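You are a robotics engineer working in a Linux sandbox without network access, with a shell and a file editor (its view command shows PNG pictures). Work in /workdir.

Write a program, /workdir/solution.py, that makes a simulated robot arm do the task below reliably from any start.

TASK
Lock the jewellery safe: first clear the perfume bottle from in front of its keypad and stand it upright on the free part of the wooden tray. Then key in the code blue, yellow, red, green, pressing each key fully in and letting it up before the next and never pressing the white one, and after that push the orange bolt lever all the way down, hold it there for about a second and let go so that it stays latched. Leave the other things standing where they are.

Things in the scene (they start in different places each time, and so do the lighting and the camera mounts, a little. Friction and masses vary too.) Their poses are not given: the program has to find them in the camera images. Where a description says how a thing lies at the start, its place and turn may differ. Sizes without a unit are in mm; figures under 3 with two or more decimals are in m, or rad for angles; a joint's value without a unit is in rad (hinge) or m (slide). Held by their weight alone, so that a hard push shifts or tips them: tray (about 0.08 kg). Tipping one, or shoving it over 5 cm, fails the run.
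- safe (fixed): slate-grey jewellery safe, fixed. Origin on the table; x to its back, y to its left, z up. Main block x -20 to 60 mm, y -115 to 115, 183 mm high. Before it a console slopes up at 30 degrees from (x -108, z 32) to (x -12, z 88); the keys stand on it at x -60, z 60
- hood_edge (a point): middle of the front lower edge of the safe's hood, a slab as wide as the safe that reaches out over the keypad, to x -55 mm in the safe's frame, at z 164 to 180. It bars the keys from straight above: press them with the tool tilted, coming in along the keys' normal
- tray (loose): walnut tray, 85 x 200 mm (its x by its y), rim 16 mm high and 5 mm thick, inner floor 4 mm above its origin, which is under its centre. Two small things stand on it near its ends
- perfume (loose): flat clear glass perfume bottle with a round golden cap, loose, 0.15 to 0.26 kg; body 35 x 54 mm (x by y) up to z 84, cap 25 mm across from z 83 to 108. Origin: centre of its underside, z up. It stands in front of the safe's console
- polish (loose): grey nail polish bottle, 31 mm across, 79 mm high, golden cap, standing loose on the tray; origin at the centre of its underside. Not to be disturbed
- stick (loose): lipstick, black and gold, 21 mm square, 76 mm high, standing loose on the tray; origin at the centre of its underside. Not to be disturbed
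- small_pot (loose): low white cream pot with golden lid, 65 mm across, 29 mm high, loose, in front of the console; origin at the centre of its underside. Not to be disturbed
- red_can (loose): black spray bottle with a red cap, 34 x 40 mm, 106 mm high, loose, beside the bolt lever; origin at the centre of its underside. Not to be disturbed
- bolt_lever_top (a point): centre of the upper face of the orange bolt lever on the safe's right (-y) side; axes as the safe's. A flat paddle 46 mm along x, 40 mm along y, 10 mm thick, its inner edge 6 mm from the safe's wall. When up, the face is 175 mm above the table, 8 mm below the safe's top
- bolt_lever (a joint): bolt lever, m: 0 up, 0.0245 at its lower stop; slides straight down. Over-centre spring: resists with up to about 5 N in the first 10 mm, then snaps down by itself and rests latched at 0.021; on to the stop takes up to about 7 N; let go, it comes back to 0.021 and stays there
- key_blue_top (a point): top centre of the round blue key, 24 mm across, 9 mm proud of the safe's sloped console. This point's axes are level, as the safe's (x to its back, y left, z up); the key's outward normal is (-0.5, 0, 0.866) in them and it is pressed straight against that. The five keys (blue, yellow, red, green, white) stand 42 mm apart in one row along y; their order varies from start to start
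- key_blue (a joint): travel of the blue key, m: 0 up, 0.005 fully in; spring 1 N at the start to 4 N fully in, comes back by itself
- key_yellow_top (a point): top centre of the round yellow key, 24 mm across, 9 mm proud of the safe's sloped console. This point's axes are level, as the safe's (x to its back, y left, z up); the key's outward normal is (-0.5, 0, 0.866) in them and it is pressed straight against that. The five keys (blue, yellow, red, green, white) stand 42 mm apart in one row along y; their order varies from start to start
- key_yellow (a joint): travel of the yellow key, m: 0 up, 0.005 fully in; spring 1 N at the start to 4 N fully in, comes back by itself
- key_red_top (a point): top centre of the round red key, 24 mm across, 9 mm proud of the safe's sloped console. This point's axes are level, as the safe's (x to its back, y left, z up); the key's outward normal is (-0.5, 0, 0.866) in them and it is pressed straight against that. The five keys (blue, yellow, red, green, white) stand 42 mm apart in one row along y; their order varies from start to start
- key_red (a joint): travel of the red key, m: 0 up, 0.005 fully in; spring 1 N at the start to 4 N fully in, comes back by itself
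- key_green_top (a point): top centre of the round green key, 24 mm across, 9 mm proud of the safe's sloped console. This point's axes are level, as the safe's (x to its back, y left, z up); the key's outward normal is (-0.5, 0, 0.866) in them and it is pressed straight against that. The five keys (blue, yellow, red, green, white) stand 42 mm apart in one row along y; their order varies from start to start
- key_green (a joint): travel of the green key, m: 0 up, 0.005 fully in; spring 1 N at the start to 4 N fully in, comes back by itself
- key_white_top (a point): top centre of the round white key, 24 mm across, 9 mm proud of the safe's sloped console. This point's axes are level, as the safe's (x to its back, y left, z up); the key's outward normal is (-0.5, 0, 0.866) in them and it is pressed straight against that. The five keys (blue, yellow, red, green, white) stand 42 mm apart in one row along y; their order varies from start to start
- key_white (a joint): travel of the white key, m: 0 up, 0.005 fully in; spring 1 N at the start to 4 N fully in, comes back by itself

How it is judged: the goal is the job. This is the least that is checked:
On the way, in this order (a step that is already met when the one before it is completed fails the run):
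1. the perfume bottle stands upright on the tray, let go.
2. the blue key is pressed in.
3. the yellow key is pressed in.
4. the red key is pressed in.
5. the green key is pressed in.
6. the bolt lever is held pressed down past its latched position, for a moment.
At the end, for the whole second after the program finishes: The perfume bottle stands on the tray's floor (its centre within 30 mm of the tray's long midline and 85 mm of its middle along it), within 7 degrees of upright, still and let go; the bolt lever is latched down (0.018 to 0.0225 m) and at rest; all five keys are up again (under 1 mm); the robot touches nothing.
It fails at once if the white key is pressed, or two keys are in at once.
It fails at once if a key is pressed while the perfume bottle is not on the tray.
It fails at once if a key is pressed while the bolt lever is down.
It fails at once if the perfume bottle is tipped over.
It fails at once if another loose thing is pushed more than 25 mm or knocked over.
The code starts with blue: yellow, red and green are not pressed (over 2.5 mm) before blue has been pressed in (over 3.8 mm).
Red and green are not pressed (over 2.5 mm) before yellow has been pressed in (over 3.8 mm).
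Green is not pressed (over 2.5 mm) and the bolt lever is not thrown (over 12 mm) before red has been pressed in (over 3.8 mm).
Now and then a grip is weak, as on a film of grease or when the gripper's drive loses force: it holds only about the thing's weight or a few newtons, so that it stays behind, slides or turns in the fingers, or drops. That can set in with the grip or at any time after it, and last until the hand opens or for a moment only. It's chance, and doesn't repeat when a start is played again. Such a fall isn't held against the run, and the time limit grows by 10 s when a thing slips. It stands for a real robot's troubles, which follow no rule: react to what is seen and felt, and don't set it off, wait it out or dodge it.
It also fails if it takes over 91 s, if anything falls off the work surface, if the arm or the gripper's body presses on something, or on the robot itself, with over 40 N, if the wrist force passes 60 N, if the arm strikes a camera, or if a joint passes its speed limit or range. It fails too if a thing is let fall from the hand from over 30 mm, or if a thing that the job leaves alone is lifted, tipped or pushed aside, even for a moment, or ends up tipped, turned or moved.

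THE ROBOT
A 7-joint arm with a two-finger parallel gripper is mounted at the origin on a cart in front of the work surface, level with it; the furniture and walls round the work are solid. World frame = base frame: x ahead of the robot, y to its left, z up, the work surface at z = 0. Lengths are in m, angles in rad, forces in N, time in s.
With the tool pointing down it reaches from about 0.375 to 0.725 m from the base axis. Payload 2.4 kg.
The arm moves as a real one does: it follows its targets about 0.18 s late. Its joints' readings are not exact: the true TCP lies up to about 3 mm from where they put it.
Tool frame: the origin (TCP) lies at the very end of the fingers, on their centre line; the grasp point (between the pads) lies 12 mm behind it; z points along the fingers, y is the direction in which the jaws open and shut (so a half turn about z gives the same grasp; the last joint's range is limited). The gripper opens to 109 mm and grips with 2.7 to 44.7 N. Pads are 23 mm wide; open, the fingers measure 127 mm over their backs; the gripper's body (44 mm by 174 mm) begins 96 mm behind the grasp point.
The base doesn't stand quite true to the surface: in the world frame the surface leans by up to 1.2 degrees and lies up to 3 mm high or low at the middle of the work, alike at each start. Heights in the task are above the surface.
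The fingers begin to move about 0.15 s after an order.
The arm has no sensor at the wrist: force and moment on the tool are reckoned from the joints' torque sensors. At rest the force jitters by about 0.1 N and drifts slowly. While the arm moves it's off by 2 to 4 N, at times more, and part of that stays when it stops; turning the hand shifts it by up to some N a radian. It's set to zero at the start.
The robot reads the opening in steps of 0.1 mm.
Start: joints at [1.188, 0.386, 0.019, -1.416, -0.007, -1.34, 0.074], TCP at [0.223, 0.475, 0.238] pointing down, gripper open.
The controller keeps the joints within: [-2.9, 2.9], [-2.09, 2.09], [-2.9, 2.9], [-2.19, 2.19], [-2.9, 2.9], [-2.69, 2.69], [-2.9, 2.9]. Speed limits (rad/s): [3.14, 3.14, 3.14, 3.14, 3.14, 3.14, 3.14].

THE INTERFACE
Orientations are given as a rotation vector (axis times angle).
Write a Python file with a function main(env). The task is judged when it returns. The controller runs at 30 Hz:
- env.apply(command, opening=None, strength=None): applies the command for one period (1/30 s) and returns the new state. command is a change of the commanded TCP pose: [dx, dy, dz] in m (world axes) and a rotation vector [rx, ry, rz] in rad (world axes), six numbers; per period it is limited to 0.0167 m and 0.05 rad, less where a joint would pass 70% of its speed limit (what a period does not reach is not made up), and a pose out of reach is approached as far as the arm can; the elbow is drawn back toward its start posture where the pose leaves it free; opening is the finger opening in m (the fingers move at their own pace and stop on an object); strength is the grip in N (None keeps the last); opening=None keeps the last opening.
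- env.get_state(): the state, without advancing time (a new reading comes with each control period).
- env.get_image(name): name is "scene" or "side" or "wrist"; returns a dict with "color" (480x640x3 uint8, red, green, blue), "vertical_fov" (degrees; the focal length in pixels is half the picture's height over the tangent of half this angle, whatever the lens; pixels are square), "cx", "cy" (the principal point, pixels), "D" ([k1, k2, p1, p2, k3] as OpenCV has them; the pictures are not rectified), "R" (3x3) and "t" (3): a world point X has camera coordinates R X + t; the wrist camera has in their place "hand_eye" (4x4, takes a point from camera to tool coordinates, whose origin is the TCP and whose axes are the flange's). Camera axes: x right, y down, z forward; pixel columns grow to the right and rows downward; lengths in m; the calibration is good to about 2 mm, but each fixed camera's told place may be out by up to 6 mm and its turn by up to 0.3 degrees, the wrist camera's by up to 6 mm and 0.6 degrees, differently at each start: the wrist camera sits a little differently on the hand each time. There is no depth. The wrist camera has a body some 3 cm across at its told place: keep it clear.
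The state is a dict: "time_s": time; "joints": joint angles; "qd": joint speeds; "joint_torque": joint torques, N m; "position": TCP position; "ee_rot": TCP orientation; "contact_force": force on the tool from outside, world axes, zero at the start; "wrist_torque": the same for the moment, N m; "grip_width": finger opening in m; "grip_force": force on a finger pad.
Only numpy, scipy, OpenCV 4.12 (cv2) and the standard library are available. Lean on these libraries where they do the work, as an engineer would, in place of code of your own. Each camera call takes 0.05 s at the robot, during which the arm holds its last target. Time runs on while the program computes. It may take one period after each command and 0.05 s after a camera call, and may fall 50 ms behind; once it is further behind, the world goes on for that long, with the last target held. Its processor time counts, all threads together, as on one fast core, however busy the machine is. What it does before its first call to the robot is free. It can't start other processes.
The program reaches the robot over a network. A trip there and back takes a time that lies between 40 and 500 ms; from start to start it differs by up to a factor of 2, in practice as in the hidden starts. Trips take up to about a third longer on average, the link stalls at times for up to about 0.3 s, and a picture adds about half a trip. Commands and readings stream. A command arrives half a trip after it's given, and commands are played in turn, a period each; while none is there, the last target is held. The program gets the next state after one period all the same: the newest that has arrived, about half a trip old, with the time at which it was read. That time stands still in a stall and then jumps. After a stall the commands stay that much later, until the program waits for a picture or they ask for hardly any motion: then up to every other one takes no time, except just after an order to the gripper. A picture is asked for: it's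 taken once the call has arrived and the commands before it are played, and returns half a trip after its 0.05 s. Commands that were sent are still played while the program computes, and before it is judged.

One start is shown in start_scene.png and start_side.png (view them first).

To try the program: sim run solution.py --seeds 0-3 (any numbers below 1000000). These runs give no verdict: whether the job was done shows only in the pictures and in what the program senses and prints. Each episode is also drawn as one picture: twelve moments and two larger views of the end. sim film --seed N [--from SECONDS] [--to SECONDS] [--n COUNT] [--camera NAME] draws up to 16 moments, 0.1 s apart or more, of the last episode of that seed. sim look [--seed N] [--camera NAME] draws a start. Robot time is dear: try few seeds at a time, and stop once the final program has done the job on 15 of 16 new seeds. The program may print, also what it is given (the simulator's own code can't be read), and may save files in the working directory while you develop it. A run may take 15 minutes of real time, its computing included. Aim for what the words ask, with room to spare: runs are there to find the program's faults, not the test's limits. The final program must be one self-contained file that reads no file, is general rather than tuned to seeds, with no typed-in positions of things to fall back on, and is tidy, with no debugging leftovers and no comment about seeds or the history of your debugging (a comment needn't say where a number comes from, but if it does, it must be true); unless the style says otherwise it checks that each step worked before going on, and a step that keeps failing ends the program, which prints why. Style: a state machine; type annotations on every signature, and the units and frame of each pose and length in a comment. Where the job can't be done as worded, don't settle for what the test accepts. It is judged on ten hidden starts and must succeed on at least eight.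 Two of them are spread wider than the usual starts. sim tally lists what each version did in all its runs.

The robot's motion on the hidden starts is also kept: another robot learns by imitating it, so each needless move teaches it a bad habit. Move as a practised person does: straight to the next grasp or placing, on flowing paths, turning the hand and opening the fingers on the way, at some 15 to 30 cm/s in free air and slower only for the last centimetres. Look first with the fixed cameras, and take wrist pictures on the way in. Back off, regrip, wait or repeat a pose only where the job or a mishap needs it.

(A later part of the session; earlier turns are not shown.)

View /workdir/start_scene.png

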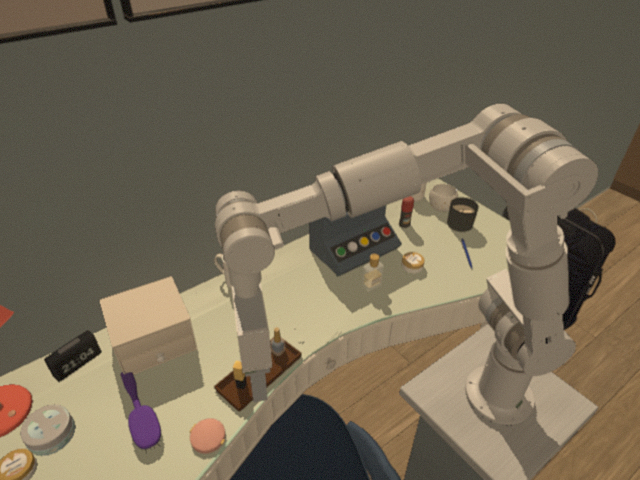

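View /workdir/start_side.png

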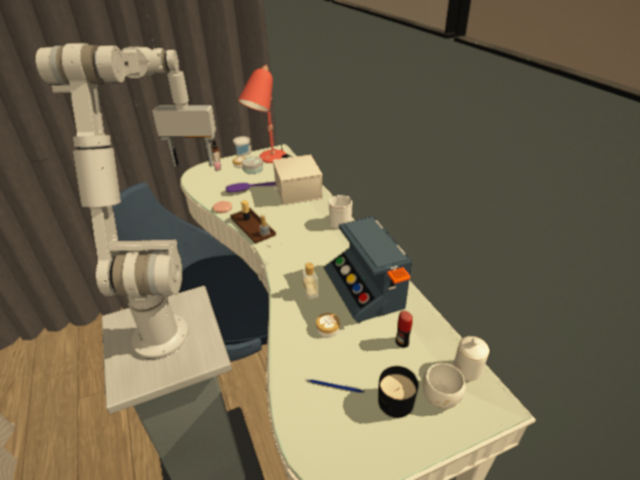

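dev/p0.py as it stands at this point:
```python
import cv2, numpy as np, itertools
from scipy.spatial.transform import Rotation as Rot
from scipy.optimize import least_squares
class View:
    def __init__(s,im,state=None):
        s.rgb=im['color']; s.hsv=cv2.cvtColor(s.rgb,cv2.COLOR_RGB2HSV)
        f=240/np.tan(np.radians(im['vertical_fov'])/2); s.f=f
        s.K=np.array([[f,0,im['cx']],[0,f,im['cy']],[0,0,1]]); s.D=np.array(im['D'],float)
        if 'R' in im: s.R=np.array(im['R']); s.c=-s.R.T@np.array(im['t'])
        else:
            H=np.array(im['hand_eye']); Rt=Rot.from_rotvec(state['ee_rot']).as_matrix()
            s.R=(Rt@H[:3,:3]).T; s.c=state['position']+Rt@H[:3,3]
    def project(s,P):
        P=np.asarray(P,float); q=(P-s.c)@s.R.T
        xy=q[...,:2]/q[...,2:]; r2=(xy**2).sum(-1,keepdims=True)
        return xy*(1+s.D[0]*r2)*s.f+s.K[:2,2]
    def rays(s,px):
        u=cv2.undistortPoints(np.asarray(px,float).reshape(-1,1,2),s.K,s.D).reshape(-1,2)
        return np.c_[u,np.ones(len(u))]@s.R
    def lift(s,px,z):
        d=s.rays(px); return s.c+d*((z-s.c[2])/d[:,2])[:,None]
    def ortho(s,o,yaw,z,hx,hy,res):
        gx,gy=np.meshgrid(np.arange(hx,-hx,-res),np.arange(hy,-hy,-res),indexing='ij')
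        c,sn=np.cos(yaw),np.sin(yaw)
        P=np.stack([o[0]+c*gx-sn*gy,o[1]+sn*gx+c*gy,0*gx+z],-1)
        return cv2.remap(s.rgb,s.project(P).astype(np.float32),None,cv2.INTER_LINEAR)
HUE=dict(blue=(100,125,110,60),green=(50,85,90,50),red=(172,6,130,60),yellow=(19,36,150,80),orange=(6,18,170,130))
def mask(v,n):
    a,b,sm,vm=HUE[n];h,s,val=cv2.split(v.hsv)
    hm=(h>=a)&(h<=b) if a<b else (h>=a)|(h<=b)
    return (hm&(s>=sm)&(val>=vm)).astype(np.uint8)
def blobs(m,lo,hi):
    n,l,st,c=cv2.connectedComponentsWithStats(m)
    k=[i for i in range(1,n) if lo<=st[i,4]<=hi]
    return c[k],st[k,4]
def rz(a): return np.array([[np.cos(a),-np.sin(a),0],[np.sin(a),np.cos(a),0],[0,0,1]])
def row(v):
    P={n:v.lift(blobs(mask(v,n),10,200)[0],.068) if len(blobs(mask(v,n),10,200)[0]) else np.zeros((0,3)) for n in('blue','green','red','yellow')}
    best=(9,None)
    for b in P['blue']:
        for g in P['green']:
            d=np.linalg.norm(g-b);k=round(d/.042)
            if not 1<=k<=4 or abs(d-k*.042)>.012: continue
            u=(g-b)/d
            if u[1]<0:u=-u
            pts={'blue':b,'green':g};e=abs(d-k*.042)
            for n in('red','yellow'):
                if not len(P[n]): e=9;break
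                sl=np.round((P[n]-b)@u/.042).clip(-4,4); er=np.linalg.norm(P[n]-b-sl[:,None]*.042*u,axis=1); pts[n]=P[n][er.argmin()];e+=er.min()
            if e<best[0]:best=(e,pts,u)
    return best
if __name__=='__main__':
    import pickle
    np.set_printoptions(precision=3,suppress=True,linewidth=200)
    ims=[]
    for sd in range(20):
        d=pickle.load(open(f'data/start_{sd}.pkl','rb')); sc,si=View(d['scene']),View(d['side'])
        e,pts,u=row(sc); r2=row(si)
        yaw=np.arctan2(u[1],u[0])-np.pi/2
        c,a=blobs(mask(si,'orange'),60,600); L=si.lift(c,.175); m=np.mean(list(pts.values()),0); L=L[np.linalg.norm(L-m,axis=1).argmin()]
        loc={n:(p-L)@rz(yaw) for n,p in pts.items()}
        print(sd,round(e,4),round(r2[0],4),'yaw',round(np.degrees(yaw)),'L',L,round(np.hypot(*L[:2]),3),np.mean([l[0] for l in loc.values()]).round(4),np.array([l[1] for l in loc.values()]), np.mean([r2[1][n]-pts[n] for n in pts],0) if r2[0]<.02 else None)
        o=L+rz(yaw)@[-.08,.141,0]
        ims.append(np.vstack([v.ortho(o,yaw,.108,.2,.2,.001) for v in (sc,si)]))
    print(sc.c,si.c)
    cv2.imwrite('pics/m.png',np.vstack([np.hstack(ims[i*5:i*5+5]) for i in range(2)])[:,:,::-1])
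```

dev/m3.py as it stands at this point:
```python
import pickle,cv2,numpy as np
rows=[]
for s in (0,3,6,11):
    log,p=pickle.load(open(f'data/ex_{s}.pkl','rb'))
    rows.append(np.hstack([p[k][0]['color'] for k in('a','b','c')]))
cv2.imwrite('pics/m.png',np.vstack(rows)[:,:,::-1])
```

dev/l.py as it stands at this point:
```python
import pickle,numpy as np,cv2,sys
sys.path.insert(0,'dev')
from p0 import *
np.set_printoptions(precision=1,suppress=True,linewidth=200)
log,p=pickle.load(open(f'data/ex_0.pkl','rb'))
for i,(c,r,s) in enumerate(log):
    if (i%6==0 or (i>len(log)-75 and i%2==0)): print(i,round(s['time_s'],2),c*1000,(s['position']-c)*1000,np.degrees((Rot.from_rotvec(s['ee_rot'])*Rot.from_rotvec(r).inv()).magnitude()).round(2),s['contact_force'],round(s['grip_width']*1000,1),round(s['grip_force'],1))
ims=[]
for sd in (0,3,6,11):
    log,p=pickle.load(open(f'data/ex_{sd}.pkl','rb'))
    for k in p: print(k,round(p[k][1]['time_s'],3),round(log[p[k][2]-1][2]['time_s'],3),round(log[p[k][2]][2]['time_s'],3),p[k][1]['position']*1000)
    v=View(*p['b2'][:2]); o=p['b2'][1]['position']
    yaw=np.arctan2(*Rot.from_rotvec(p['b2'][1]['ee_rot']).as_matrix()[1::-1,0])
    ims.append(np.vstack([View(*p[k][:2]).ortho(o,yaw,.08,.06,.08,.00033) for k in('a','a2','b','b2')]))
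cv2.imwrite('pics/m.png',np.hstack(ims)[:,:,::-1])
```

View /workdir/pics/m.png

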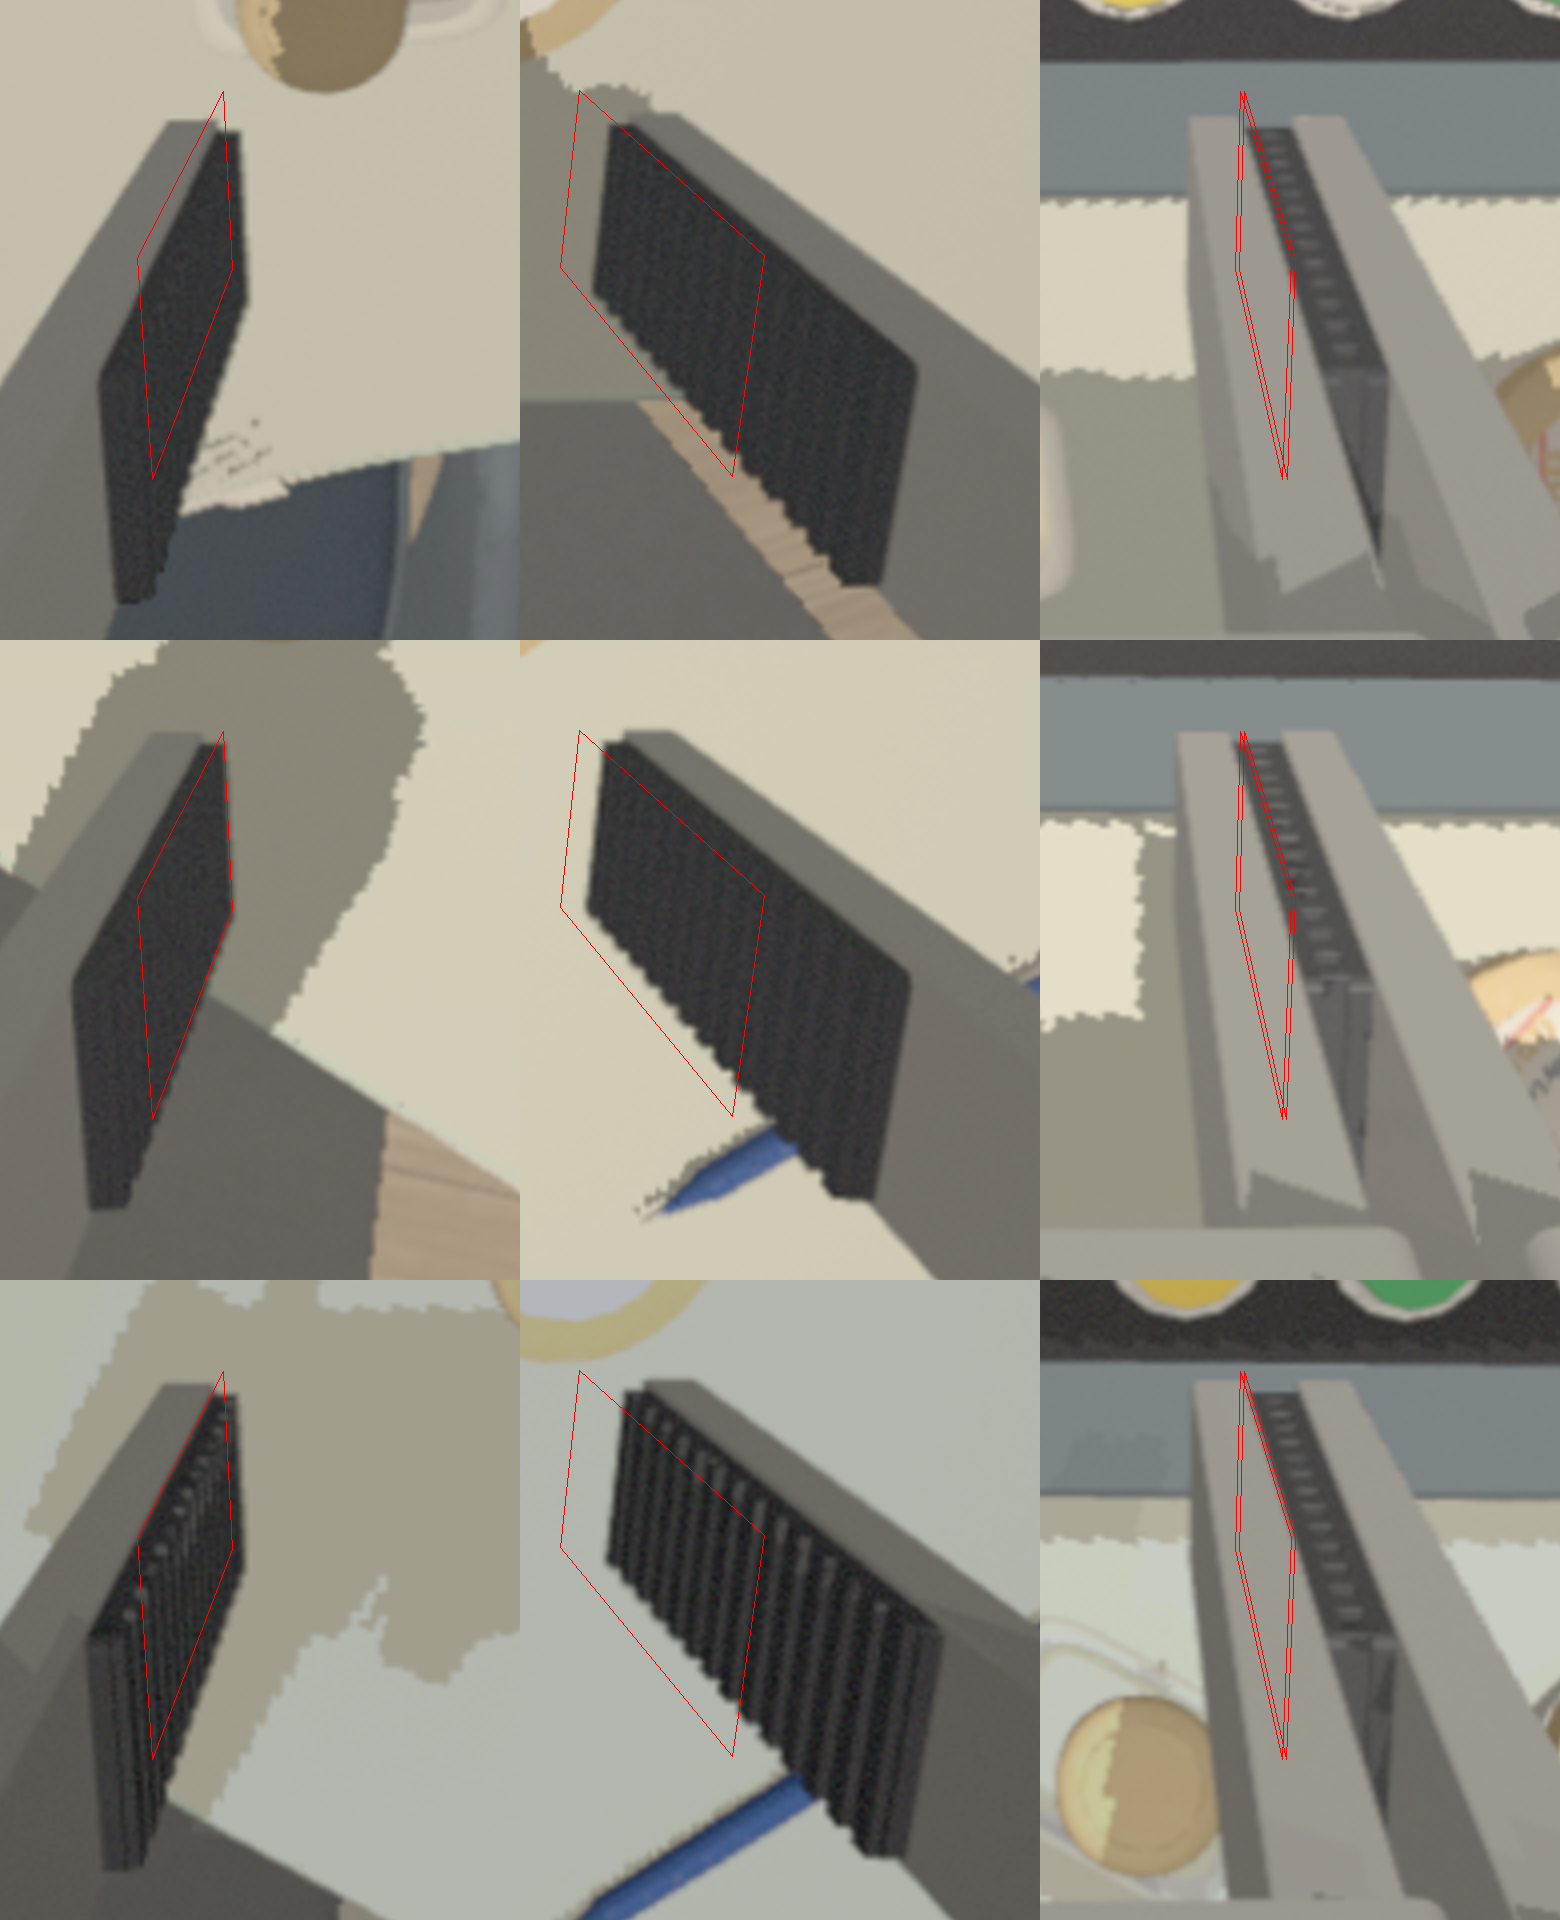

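```bash
cd /workdir; cat > dev/head.py <<'E'
"""Lock the jewellery safe: perfume bottle onto the tray, key in the code, throw the bolt.

Units are m, rad, N and s. Frames:
  world  the robot's base: x ahead, y left, z up
  safe   origin on the table under the safe: x to its back, y to its left, z up
  tray   origin on the table under its centre: x across it, y along it, z up
  tool   origin at the fingertips: z along the fingers, y along the jaws, x toward the camera
"""
from __future__ import annotations

import itertools
from dataclasses import dataclass
from enum import Enum, auto
from typing import Any, Callable, Sequence

import cv2
import numpy as np
from scipy.interpolate import PchipInterpolator
from scipy.optimize import least_squares
from scipy.spatial.transform import Rotation

Array = np.ndarray
UP = np.array([0.0, 0.0, 1.0])
PERIOD = 1 / 30  # s

# The safe (m, safe frame).
CODE = ("blue", "yellow", "red", "green")
KEY_TILT = np.radians(30)  # rad, the keys' normal from the vertical
KEY_NORMAL = np.array([-np.sin(KEY_TILT), 0.0, np.cos(KEY_TILT)])
KEY_TOPS = np.array([[-0.060, 0.042 * slot, 0.060] for slot in range(-2, 3)]) + 0.009 * KEY_NORMAL
KEY_RADIUS = 0.012
KEY_TRAVEL = 0.005
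LEVER_TOP = np.array([0.008, -0.141, 0.175])  # x measured in wrist pictures
LEVER_TRAVEL = 0.0245
LEVER_LATCHED = 0.021
HOOD_FRONT = -0.055
SAFE_HEIGHT = 0.183

# The bottle and the tray (m, own frames).
BODY_HALF = np.array([0.0175, 0.027])
SHOULDER = 0.068  # height at which the body starts to round off, measured in wrist pictures
CAP_RADIUS, CAP_BOTTOM, CAP_TOP = 0.0125, 0.083, 0.108
TRAY_HALF = np.array([0.0425, 0.100])
TRAY_RIM, TRAY_FLOOR = 0.016, 0.004
TRAY_THINGS_TOP = 0.083

# The finger pads (m, tool frame); length and thickness measured in wrist pictures.
PAD_HALF_WIDTH, PAD_LENGTH, PAD_THICKNESS = 0.0115, 0.060, 0.003

# Hue from, hue to, least saturation, least value (OpenCV's 8-bit HSV).
COLOURS = {
    "blue": (100, 125, 110, 45),
    "green": (50, 88, 90, 40),
    "red": (170, 6, 130, 45),
    "yellow": (19, 36, 150, 60),
    "orange": (6, 19, 170, 130),
    "walnut": (3, 19, 95, 25),
}


class StepFailed(Exception):
    """A step did not work; the message says why."""


# ---------------------------------------------------------------- geometry


@dataclass(frozen=True)
class Frame:
    """An upright frame."""

    origin: Array  # m, world
    yaw: float  # rad about world z

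    def direction(self, local: Any) -> Array:
        """Vectors of this frame in world axes."""
        return np.asarray(local, float) @ Rotation.from_euler("z", self.yaw).as_matrix().T

    def point(self, local: Any) -> Array:
        """Points of this frame (m) in the world (m)."""
        return self.origin + self.direction(local)

    def local(self, world: Array) -> Array:
        """World points (m) in this frame (m)."""
        return (world - self.origin) @ Rotation.from_euler("z", self.yaw).as_matrix()


def nearest_turn(angle: float, reference: float, symmetry: float) -> float:
    """The angle plus the multiple of `symmetry` that brings it nearest `reference` (all rad)."""
    return angle + symmetry * round((reference - angle) / symmetry)


def hand_rotation(yaw: float, tilt: float = 0.0) -> Rotation:
    """Tool orientation (world): camera side toward `yaw`, fingers `tilt` from down that way (rad)."""
    return Rotation.from_euler("ZYX", [yaw, -tilt, np.pi])


def place(local: Array, poses: Array) -> Array:
    """Points (N x 3, m, own frame) under H world poses (x, y, z in m, yaw in rad): H x N x 3."""
    x, y, z, yaw = poses.T[:, :, None]
    cos, sin = np.cos(yaw), np.sin(yaw)
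    return np.stack([x + cos * local[:, 0] - sin * local[:, 1],
                     y + sin * local[:, 0] + cos * local[:, 1], z + local[:, 2]], axis=-1)


def rectangle(half: Array, corner: float, z: float, count: int) -> tuple[Array, Array]:
    """Points and outward normals (4 x count x 3) along a level rectangle's sides (m, own frame)."""
    run = np.linspace(-1, 1, count)[:, None]
    points, normals = [], []
    for axis, sign in itertools.product((0, 1), (-1, 1)):
        normal, along = sign * np.eye(3)[axis], np.eye(3)[1 - axis]
        points.append(normal * half[axis] + run * along * (half[1 - axis] - corner) + z * UP)
        normals.append(np.tile(normal, (count, 1)))
    return np.array(points), np.array(normals)


def grid(centre: Any, spans: Sequence[float], steps: Sequence[float]) -> Array:
    """All parameter rows within `spans` of `centre`, `steps` apart."""
    axes = [c + step * np.arange(-round(span / step), round(span / step) + 1)
            for c, span, step in zip(centre, spans, steps)]
    return np.stack(np.meshgrid(*axes, indexing="ij"), axis=-1).reshape(-1, len(axes))


def grid_search(score: Callable[[Array, float], Array], start: Any, spans: Sequence[float],
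                steps: Sequence[float], rounds: int) -> tuple[Array, float]:
    """Best parameters and their score, halving the grid each round.

    `score` gets the parameter rows and the first parameter's step, which sets how sharply it looks.
    """
    best, spans, steps = np.asarray(start, float), np.asarray(spans), np.asarray(steps)
    for _ in range(rounds):
        rows = grid(best, spans, steps)
        scores = score(rows, steps[0])
        best = rows[scores.argmax()]
        spans, steps = np.minimum(spans, steps) * (spans > 0), steps / 2
    return best, float(scores.max())


# ---------------------------------------------------------------- pictures


class View:
    """A picture and the pose of the camera that took it."""

    def __init__(self, image: dict, axes: Array, centre: Array) -> None:
        self.axes = axes  # rows: the camera's axes in the world
        self.centre = centre  # m, world
        self.focal = image["color"].shape[0] / 2 / np.tan(np.radians(image["vertical_fov"]) / 2)  # px
        self.principal = np.array([image["cx"], image["cy"]])  # px
        self.distortion = np.asarray(image["D"], float)
        self.hsv = cv2.cvtColor(image["color"], cv2.COLOR_RGB2HSV)
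        smooth = cv2.GaussianBlur(image["color"].astype(np.float32), (0, 0), 0.7)
        self.log_rgb = cv2.split(cv2.log(smooth + 6))

    @classmethod
    def fixed(cls, image: dict) -> View:
        """The view of a fixed camera."""
        axes = np.asarray(image["R"])
        return cls(image, axes, -axes.T @ np.asarray(image["t"]))

    @classmethod
    def on_hand(cls, image: dict, position: Array, rotation: Rotation, mount_error: Array) -> View:
        """The wrist view at a tool pose (m, world), its mount shifted by `mount_error` (m, tool)."""
        hand_eye = np.asarray(image["hand_eye"])
        return cls(image, (rotation.as_matrix() @ hand_eye[:3, :3]).T,
                   position + rotation.apply(hand_eye[:3, 3] + mount_error))

    def project(self, points: Array) -> Array:
        """Pixels of world points (m); much faster than cv2.projectPoints on large batches."""
        x, y, z = self.axes @ (points - self.centre).reshape(-1, 3).T
        x, y = x / z, y / z
        k1, k2, p1, p2, k3 = self.distortion
        r2 = x * x + y * y
        scale = 1 + r2 * (k1 + r2 * (k2 + r2 * k3)) + 2 * (p1 * y + p2 * x)
        pixels = np.stack([x * scale + p2 * r2, y * scale + p1 * r2], axis=-1)
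        return (self.focal * pixels + self.principal).reshape(*points.shape[:-1], 2)

    def lift(self, pixels: Array, z: float) -> Array:
        """World points (N x 3, m) at which pixels' rays reach the height `z` (m, world)."""
        if len(pixels) == 0:
            return np.empty((0, 3))
        distorted = ((pixels - self.principal) / self.focal).reshape(-1, 1, 2)
        flat = cv2.undistortPoints(distorted, np.eye(3), self.distortion).reshape(-1, 2)
        rays = np.column_stack([flat, np.ones(len(flat))]) @ self.axes
        return self.centre + rays * ((z - self.centre[2]) / rays[:, 2:])

    def sample(self, feature: Array, points: Array) -> Array:
        """A feature picture's values at world points (m)."""
        pixels = self.project(points).astype(np.float32).reshape(-1, points.shape[-2], 2)
        values = cv2.remap(feature, pixels, None, cv2.INTER_LINEAR, borderMode=cv2.BORDER_REPLICATE)
        return values.reshape(points.shape[:-1])

    def contrast(self, feature: Array, points: Array, outward: Array) -> Array:
        """A feature's value inside an outline less that outside (points and offsets in m, world)."""
        return self.sample(feature, points - outward) - self.sample(feature, points + outward)

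    def mask(self, colour: str) -> Array:
        """1 where the picture has a named colour."""
        first, last, saturation, value = COLOURS[colour]
        hues = [(first, last)] if first < last else [(first, 180), (0, last)]
        return sum(cv2.inRange(self.hsv, (a, saturation, value), (b, 255, 255)) for a, b in hues) // 255

    def spots(self, colour: str, z: float, least: float, most: float) -> Array:
        """Centres (m, world) of a colour's patches at height `z` (m) whose area (m^2) is in range."""
        _, _, stats, centres = cv2.connectedComponentsWithStats(self.mask(colour))
        points = self.lift(centres[1:], z)
        area = stats[1:, cv2.CC_STAT_AREA] * ((points - self.centre) @ self.axes[2] / self.focal) ** 2
        return points[(area > least) & (area < most)]

    def brightness(self) -> Array:
        """Log brightness: an edge is as strong in shadow as in light."""
        return sum(self.log_rgb) / 3

    def goldness(self) -> Array:
        """High on gold, low on the table and on glass, in shadow or light."""
        red, green, blue = self.log_rgb
        return (red + green) / 2 - blue

    def woodness(self) -> Array:
        """High on walnut, low on the table and on the things on the tray, in shadow or light."""
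        red, green, _ = self.log_rgb
        return red - green


# ---------------------------------------------------------------- first look: the fixed cameras


def spot_safe(scene: View, side: View) -> Frame:
    """Rough safe frame: the orange patch and turn that best explain the coloured keys."""
    key_area = np.pi * KEY_RADIUS ** 2  # m^2
    keys = [view.spots(colour, KEY_TOPS[0, 2], 0.1 * key_area, 2 * key_area)
            for view in (scene, side) for colour in CODE]
    best_score, best = 2.0, None
    for lever in side.spots("orange", LEVER_TOP[2], 0.0006, 0.003):
        poses = grid([*lever, np.arctan2(lever[1], lever[0])], [0, 0, 0, 1.4], [1, 1, 1, 0.01])
        slots = place(KEY_TOPS - LEVER_TOP, poses)
        misses = [np.linalg.norm(slots[:, :, None] - found, axis=-1).min(axis=(1, 2))
                  for found in keys if len(found)]
        scores = np.exp(-0.5 * (np.reshape(misses, (-1, len(poses))) / 0.014) ** 2).sum(axis=0)
        if scores.max() > best_score:
            yaw = poses[scores.argmax(), 3]
            best_score, best = scores.max(), Frame(Frame(lever, yaw).point(-LEVER_TOP), yaw)
    if best is None:
        raise StepFailed("the fixed cameras do not show the safe's lever and keys")
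    return best


def spot_tray(side: View) -> Frame:
    """Rough tray frame: the walnut patch within reach whose size is most like the tray's."""
    mask = cv2.morphologyEx(side.mask("walnut") * (side.woodness() > 0.3), cv2.MORPH_CLOSE, np.ones((5, 5)))
    mask = cv2.morphologyEx(mask, cv2.MORPH_OPEN, np.ones((3, 3)))
    best_miss, best = 0.08, None  # m
    for outline in cv2.findContours(mask, cv2.RETR_EXTERNAL, cv2.CHAIN_APPROX_SIMPLE)[0]:
        points = side.lift(outline[:, 0].astype(float), TRAY_RIM / 2)
        centre, size, degrees = cv2.minAreaRect(points[:, :2].astype(np.float32))
        miss = np.abs(np.sort(size) - 2 * TRAY_HALF).sum()
        if miss < best_miss and centre[0] > 0 and 0.3 < np.hypot(*centre) < 0.85:
            yaw = np.radians(degrees) + (np.pi / 2 if size[0] > size[1] else 0.0)
            best_miss, best = miss, Frame(np.array([*centre, 0.0]), yaw)
    if best is None:
        raise StepFailed("the side camera does not show the tray")
    return best


def spot_bottle(views: Sequence[View], safe: Frame) -> Array:
    """Rough bottle origin (m, world): where both cameras see a cap-sized gold spot before the safe."""
    step = 0.003  # m
    local = grid([-0.19, 0.0, (CAP_BOTTOM + CAP_TOP) / 2], [0.10, 0.16, 0], [step] * 3)
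    points = safe.point(local).reshape(len(np.unique(local[:, 0])), -1, 3)
    maps = []
    for view in views:
        gold = view.sample(np.minimum(view.goldness(), 1.0) * (view.hsv[..., 2] > 70), points)
        maps.append(cv2.GaussianBlur(gold, (0, 0), 0.007 / step) - cv2.GaussianBlur(gold, (0, 0), 0.018 / step))
    slack = np.ones((7, 7))  # the two cameras' calibrations disagree by a centimetre or two
    agreed = np.minimum(*(cv2.dilate(m, slack) for m in maps)) + 0.2 * sum(maps)
    return points.reshape(-1, 3)[agreed.argmax()] * [1, 1, 0]


# ---------------------------------------------------------------- close looks: the wrist camera


def fit_mount(image: dict, opening: float) -> Array:
    """Error of the wrist camera's told place (m, tool), from the outlines of the open black pads."""
    view = View.on_hand(image, np.zeros(3), Rotation.identity(), np.zeros(3))
    half, run = PAD_HALF_WIDTH, np.linspace(0.1, 0.9, 6)[:, None]
    points, normals = [], []
    for side in (-1, 1):
        face, back = side * opening / 2, side * (opening / 2 + PAD_THICKNESS)
        for start, end, normal in (
            ((half, face, 0), (-half, face, 0), (0, -side, 0)),
            ((-half, face, 0), (-half, face, -PAD_LENGTH), (-1, 0, 0)),
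            ((half, back, 0), (half, back, -PAD_LENGTH), (1, 0, 0)),
            ((half, back, -PAD_LENGTH), (-half, back, -PAD_LENGTH), (0, side, 0)),
        ):
            points.append(start + run * np.subtract(end, start))
            normals.append(np.tile(normal, (len(run), 1)))
    points, normals, darkness = np.vstack(points), np.vstack(normals), -view.brightness()

    def score(errors: Array, step: float) -> Array:
        edges = view.contrast(darkness, points - errors[:, None], normals * max(step, 0.0005))
        return np.tanh(edges / 0.6).mean(axis=1)

    error, quality = grid_search(score, np.zeros(3), [0.008] * 3, [0.0013] * 3, 4)
    return error if quality > 0.25 else np.zeros(3)


def fit_safe(view: View, rough: Frame) -> tuple[Frame, dict[str, int]]:
    """The safe's frame and the slot (row of KEY_TOPS) of each coloured key."""
    key_area = np.pi * KEY_RADIUS ** 2  # m^2
    middles = KEY_TOPS - 0.002 * KEY_NORMAL  # a key's patch takes in some of its side
    expected = rough.point(middles)
    seen = []
    for colour in CODE:
        spots = view.spots(colour, expected[0, 2], 0.5 * key_area, 1.7 * key_area)
        misses = np.linalg.norm(spots[:, None] - expected, axis=-1).min(axis=1)
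        if not (misses < 0.035).any():
            raise StepFailed(f"the {colour} key is not seen")
        seen.append(spots[misses.argmin()])
    seen = np.array(seen)

    # The coloured keys give the spacing; the white key tells at which end a missing slot is.
    along = rough.local(seen)[:, 1]
    slots = np.round((along - along.min()) / (KEY_TOPS[1, 1] - KEY_TOPS[0, 1])).astype(int)
    if slots.max() == 3:
        first, last = seen[slots.argmin()], seen[slots.argmax()]
        beyond = np.array([first - (last - first) / 3, last + (last - first) / 3])
        before, after = view.sample(cv2.blur(view.brightness(), (9, 9)), beyond)
        white_first = before > after
        slots += int(white_first)
    if len(set(slots)) < len(CODE) or slots.max() >= len(KEY_TOPS):
        raise StepFailed("the coloured keys do not form the keypad's row")

    pixels = view.project(seen)
    fit = least_squares(lambda pose: (view.project(place(middles[slots], pose[None])[0]) - pixels).ravel(),
                        [*rough.origin, rough.yaw])
    if np.abs(fit.fun).max() > 4:
        raise StepFailed("the coloured keys do not fit the keypad")
    return Frame(fit.x[:3], fit.x[3]), dict(zip(CODE, slots.tolist()))


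def fit_tray(view: View, rough: Frame) -> Frame:
    """The tray's frame, from the outline of its rim."""
    points, normals = (part.reshape(-1, 3) for part in rectangle(TRAY_HALF, 0.008, TRAY_RIM, 10))
    wood = view.woodness()

    def score(poses: Array, step: float) -> Array:
        outward = place(normals, poses * [0, 0, 0, 1]) * max(step, 0.0012)
        return np.tanh(view.contrast(wood, place(points, poses), outward) / 0.3).mean(axis=1)

    pose, _ = grid_search(score, [*rough.origin, rough.yaw], [0.036, 0.036, 0, 0.24], [0.006, 0.006, 1, 0.06], 1)
    pose, quality = grid_search(score, pose, [0.006, 0.006, 0.016, 0.06], [0.003, 0.003, 0.008, 0.03], 4)
    if quality < 0.4:
        raise StepFailed("the tray's rim is not seen")
    return Frame(pose[:3], pose[3])


def free_spot(view: View, tray: Frame) -> Array:
    """Middle (m, world) of the longest stretch of the tray's floor that is bare from side to side."""
    local = grid([0, 0, TRAY_FLOOR], [0.028, 0.090, 0], [0.002, 0.002, 1])
    along = np.unique(local[:, 1])  # m, tray
    wood = view.sample(view.woodness(), tray.point(local)).reshape(-1, len(along))
    bare = (wood < 0.65 * np.median(wood)).sum(axis=0) < 3
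    ends = np.flatnonzero(np.diff(np.r_[0, bare, 0])).reshape(-1, 2) - [0, 1]
    stretch = max(along[ends], key=np.ptp, default=np.zeros(2))
    if np.ptp(stretch) < 2 * BODY_HALF[0] + 0.016:
        raise StepFailed("no free part of the tray is seen")
    return tray.point([0.0, stretch.mean(), TRAY_FLOOR])


def fit_cap(view: View, guess: Array, radius: float, height: float = 0.0) -> Array | None:
    """Origin (m, world) of an upright bottle, from the outline of its cap, or None if there is none.

    It is sought within `radius` (m) sideways and `height` (m) up or down of `guess` (m, world).
    """
    angles = np.linspace(0, 2 * np.pi, 24, endpoint=False)
    normals = np.column_stack([np.cos(angles), np.sin(angles), np.zeros_like(angles)])
    gold = view.goldness()

    def score(origins: Array, step: float) -> Array:
        points = origins[:, None] + CAP_RADIUS * normals
        far_side = ((points - view.centre) * normals).sum(axis=-1) > 0
        points[..., 2] += np.where(far_side, CAP_TOP - 0.001, CAP_BOTTOM + 0.001)
        return np.tanh(view.contrast(gold, points, normals * max(step, 0.001)) / 0.25).mean(axis=1)

    origin, quality = grid_search(score, guess, [radius, radius, height], [0.003, 0.003, 0.006], 5)
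    return origin if quality > 0.5 else None


def fit_bottle_yaw(view: View, origin: Array) -> float:
    """Yaw (rad, world) of the bottle at `origin` (m, world), from the straight edges of its glass."""
    poses = grid([*origin, 0.0], [0, 0, 0, np.pi / 2], [1, 1, 1, np.radians(1)])
    brightness = view.brightness()
    scores = np.zeros(len(poses))
    for z, inset in itertools.product((0.002, SHOULDER), np.arange(0.0, 0.004, 0.0008)):
        points, normals = rectangle(BODY_HALF - inset, 0.005, z, 16)
        outward = place(normals.reshape(-1, 3), poses * [0, 0, 0, 1]) * 0.0006
        edges = view.contrast(brightness, place(points.reshape(-1, 3), poses), outward)
        # An edge counts if it keeps its sign along a whole side; strong shadow edges count no more.
        scores += (np.tanh(edges / 0.03).reshape(len(poses), 4, -1).mean(axis=2) ** 2).sum(axis=1)
    return float(poses[scores.argmax(), 3])
E
cat > dev/t1.py <<'E'
import pickle,sys,time
sys.path.insert(0,'dev')
from head import *
np.set_printoptions(precision=1,suppress=True,linewidth=200)
ims=[]
for sd in range(20):
    d=pickle.load(open(f'data/start_{sd}.pkl','rb')); t=time.time()
    sc,si=View.fixed(d['scene']),View.fixed(d['side'])
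    s=spot_safe(sc,si); tr=spot_tray(si); b=spot_bottle([sc,si],s);t1=time.time()
    m=fit_mount(d['wrist'],d['state']['grip_width'])
    print(sd,s.origin*1e3,round(np.degrees(s.yaw)),'tray',tr.origin*1e3,round(np.degrees(tr.yaw)),'b',s.local(b)*1e3,'mount',m*1e3,round(t1-t,3),round(time.time()-t1,3))
    im=d['scene']['color'].copy()
    for P in (s.point(KEY_TOPS),[b+.1*UP],tr.point(rectangle(TRAY_HALF,0,.016,5)[0].reshape(-1,3))):
        for p in sc.project(np.array(P)): cv2.circle(im,tuple(p.round().astype(int)),1,(255,0,255),-1)
    v=View.on_hand(d['wrist'],np.zeros(3),Rotation.identity(),m);w=d['state']['grip_width']/2
    wi=(255*(d['wrist']['color']/255.)**.5).astype(np.uint8)
    for sg in(-1,1):
        P=np.array([[.0115,sg*w,0],[-.0115,sg*w,0],[-.0115,sg*w,-.06],[-.0115,sg*(w+.003),-.06],[.0115,sg*(w+.003),-.06],[.0115,sg*(w+.003),0]])
        cv2.polylines(wi,[(v.project(P)*16).astype(np.int32)],True,(255,0,0),1,cv2.LINE_AA,4)
    ims.append(np.vstack([cv2.resize(im[200:420,190:450],(400,300)),wi[250:410,180:580]]))
cv2.imwrite('pics/m.png',np.vstack([np.hstack(ims[i*5:i*5+5]) for i in range(4)])[:,:,::-1])
for sd in (0,3,6,11):
    log,p=pickle.load(open(f'data/ex_{sd}.pkl','rb'))
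    sc,si=View.fixed(p['scene'][0]),View.fixed(p['side'][0]); s=spot_safe(sc,si); tr=spot_tray(si); b=spot_bottle([sc,si],s)
    print(sd,[fit_mount(p[k][0],.1089)*1e3 for k in('w0','a2','b2')]);m=fit_mount(p['w0'][0],.1089)
    for k in('a','a2','b','b2','c'):
        v=View.on_hand(p[k][0],p[k][1]['position'],Rotation.from_rotvec(p[k][1]['ee_rot']),m)
        try:
            f,sl=fit_safe(v,s);print(' ',k,f.origin*1e3,np.degrees(f.yaw).round(1),sl,f.local(v.spots('orange',f.origin[2]+.175,.001,.003))*1e3)
        except StepFailed as e: print(' ',k,e)
        if k[0]=='a':
            try: T=fit_tray(v,tr);print('    tray',T.origin*1e3,np.degrees(T.yaw).round(1),T.local(free_spot(v,T))*1e3)
            except StepFailed as e: print('   ',e)
        if k[0]=='b':
            t=time.time();o=fit_cap(v,np.r_[b[:2],f.origin[2]],.045);t1=time.time();print('    cap',o*1e3,(o-b)*1e3,np.degrees(fit_bottle_yaw(v,o)-f.yaw).round(),t1-t,time.time()-t1)
E
python3 dev/t1.py
```

View /workdir/pics/m.png

```text
0 [610.1  -4.5  -0. ] -21 tray [514.6 332.6   0. ] 5 b [-160.   39.    0.] mount [ 2.8 -2.9  0.7] 0.019 0.012
1 [586.3  65.1   0. ] 0 tray [465.1 350.2   0. ] 15 b [-166.   45.   -0.] mount [1.5 2.6 1.8] 0.016 0.013
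2 [633.6  12.3   0. ] -11 tray [519.6 342.8   0. ] 167 b [-163.   66.   -0.] mount [ 3.9 -1.8 -1.6] 0.013 0.009
3 [588.8 -50.2  -0. ] 12 tray [393.3 380.5   0. ] 167 b [-151.   42.    0.] mount [-0.7 -1.3  1.6] 0.012 0.009
4 [597.1  56.5   0. ] -14 tray [458.3 332.    0. ] 175 b [-160.   36.   -0.] mount [-2.3 -1.6 -3.9] 0.012 0.009
5 [592.   80.9  -0. ] 1 tray [474.1 330.    0. ] 7 b [-91.  15.   0.] mount [-4.7 -2.6 -3.2] 0.017 0.009
6 [625.6 -81.9   0. ] 10 tray [429.5 248.    0. ] 13 b [-154.    6.   -0.] mount [-0.5 -3.2  4.9] 0.012 0.01
7 [633.4  65.2   0. ] -1 tray [434.3 437.8   0. ] 1 b [-166.   12.   -0.] mount [-0.5  0.5  0.5] 0.011 0.009
8 [608.7   3.5   0. ] -15 tray [476.7 311.4   0. ] 178 b [-154.   57.   -0.] mount [1.5 1.1 0.5] 0.011 0.009
9 [598.  -31.9  -0. ] -12 tray [446.  223.8   0. ] 163 b [-166.   27.    0.] mount [-1.3 -4.1  2.6] 0.012 0.009
Traceback (most recent call last):
  File "/workdir/dev/t1.py", line 9, in <module>
    s=spot_safe(sc,si); tr=spot_tray(si); b=spot_bottle([sc,si],s);t1=time.time()
                           ~~~~~~~~~^^^^
  File "/workdir/dev/head.py", line 261, in spot_tray
    raise StepFailed("the side camera does not show the tray")
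head.StepFailed: the side camera does not show the tray
```

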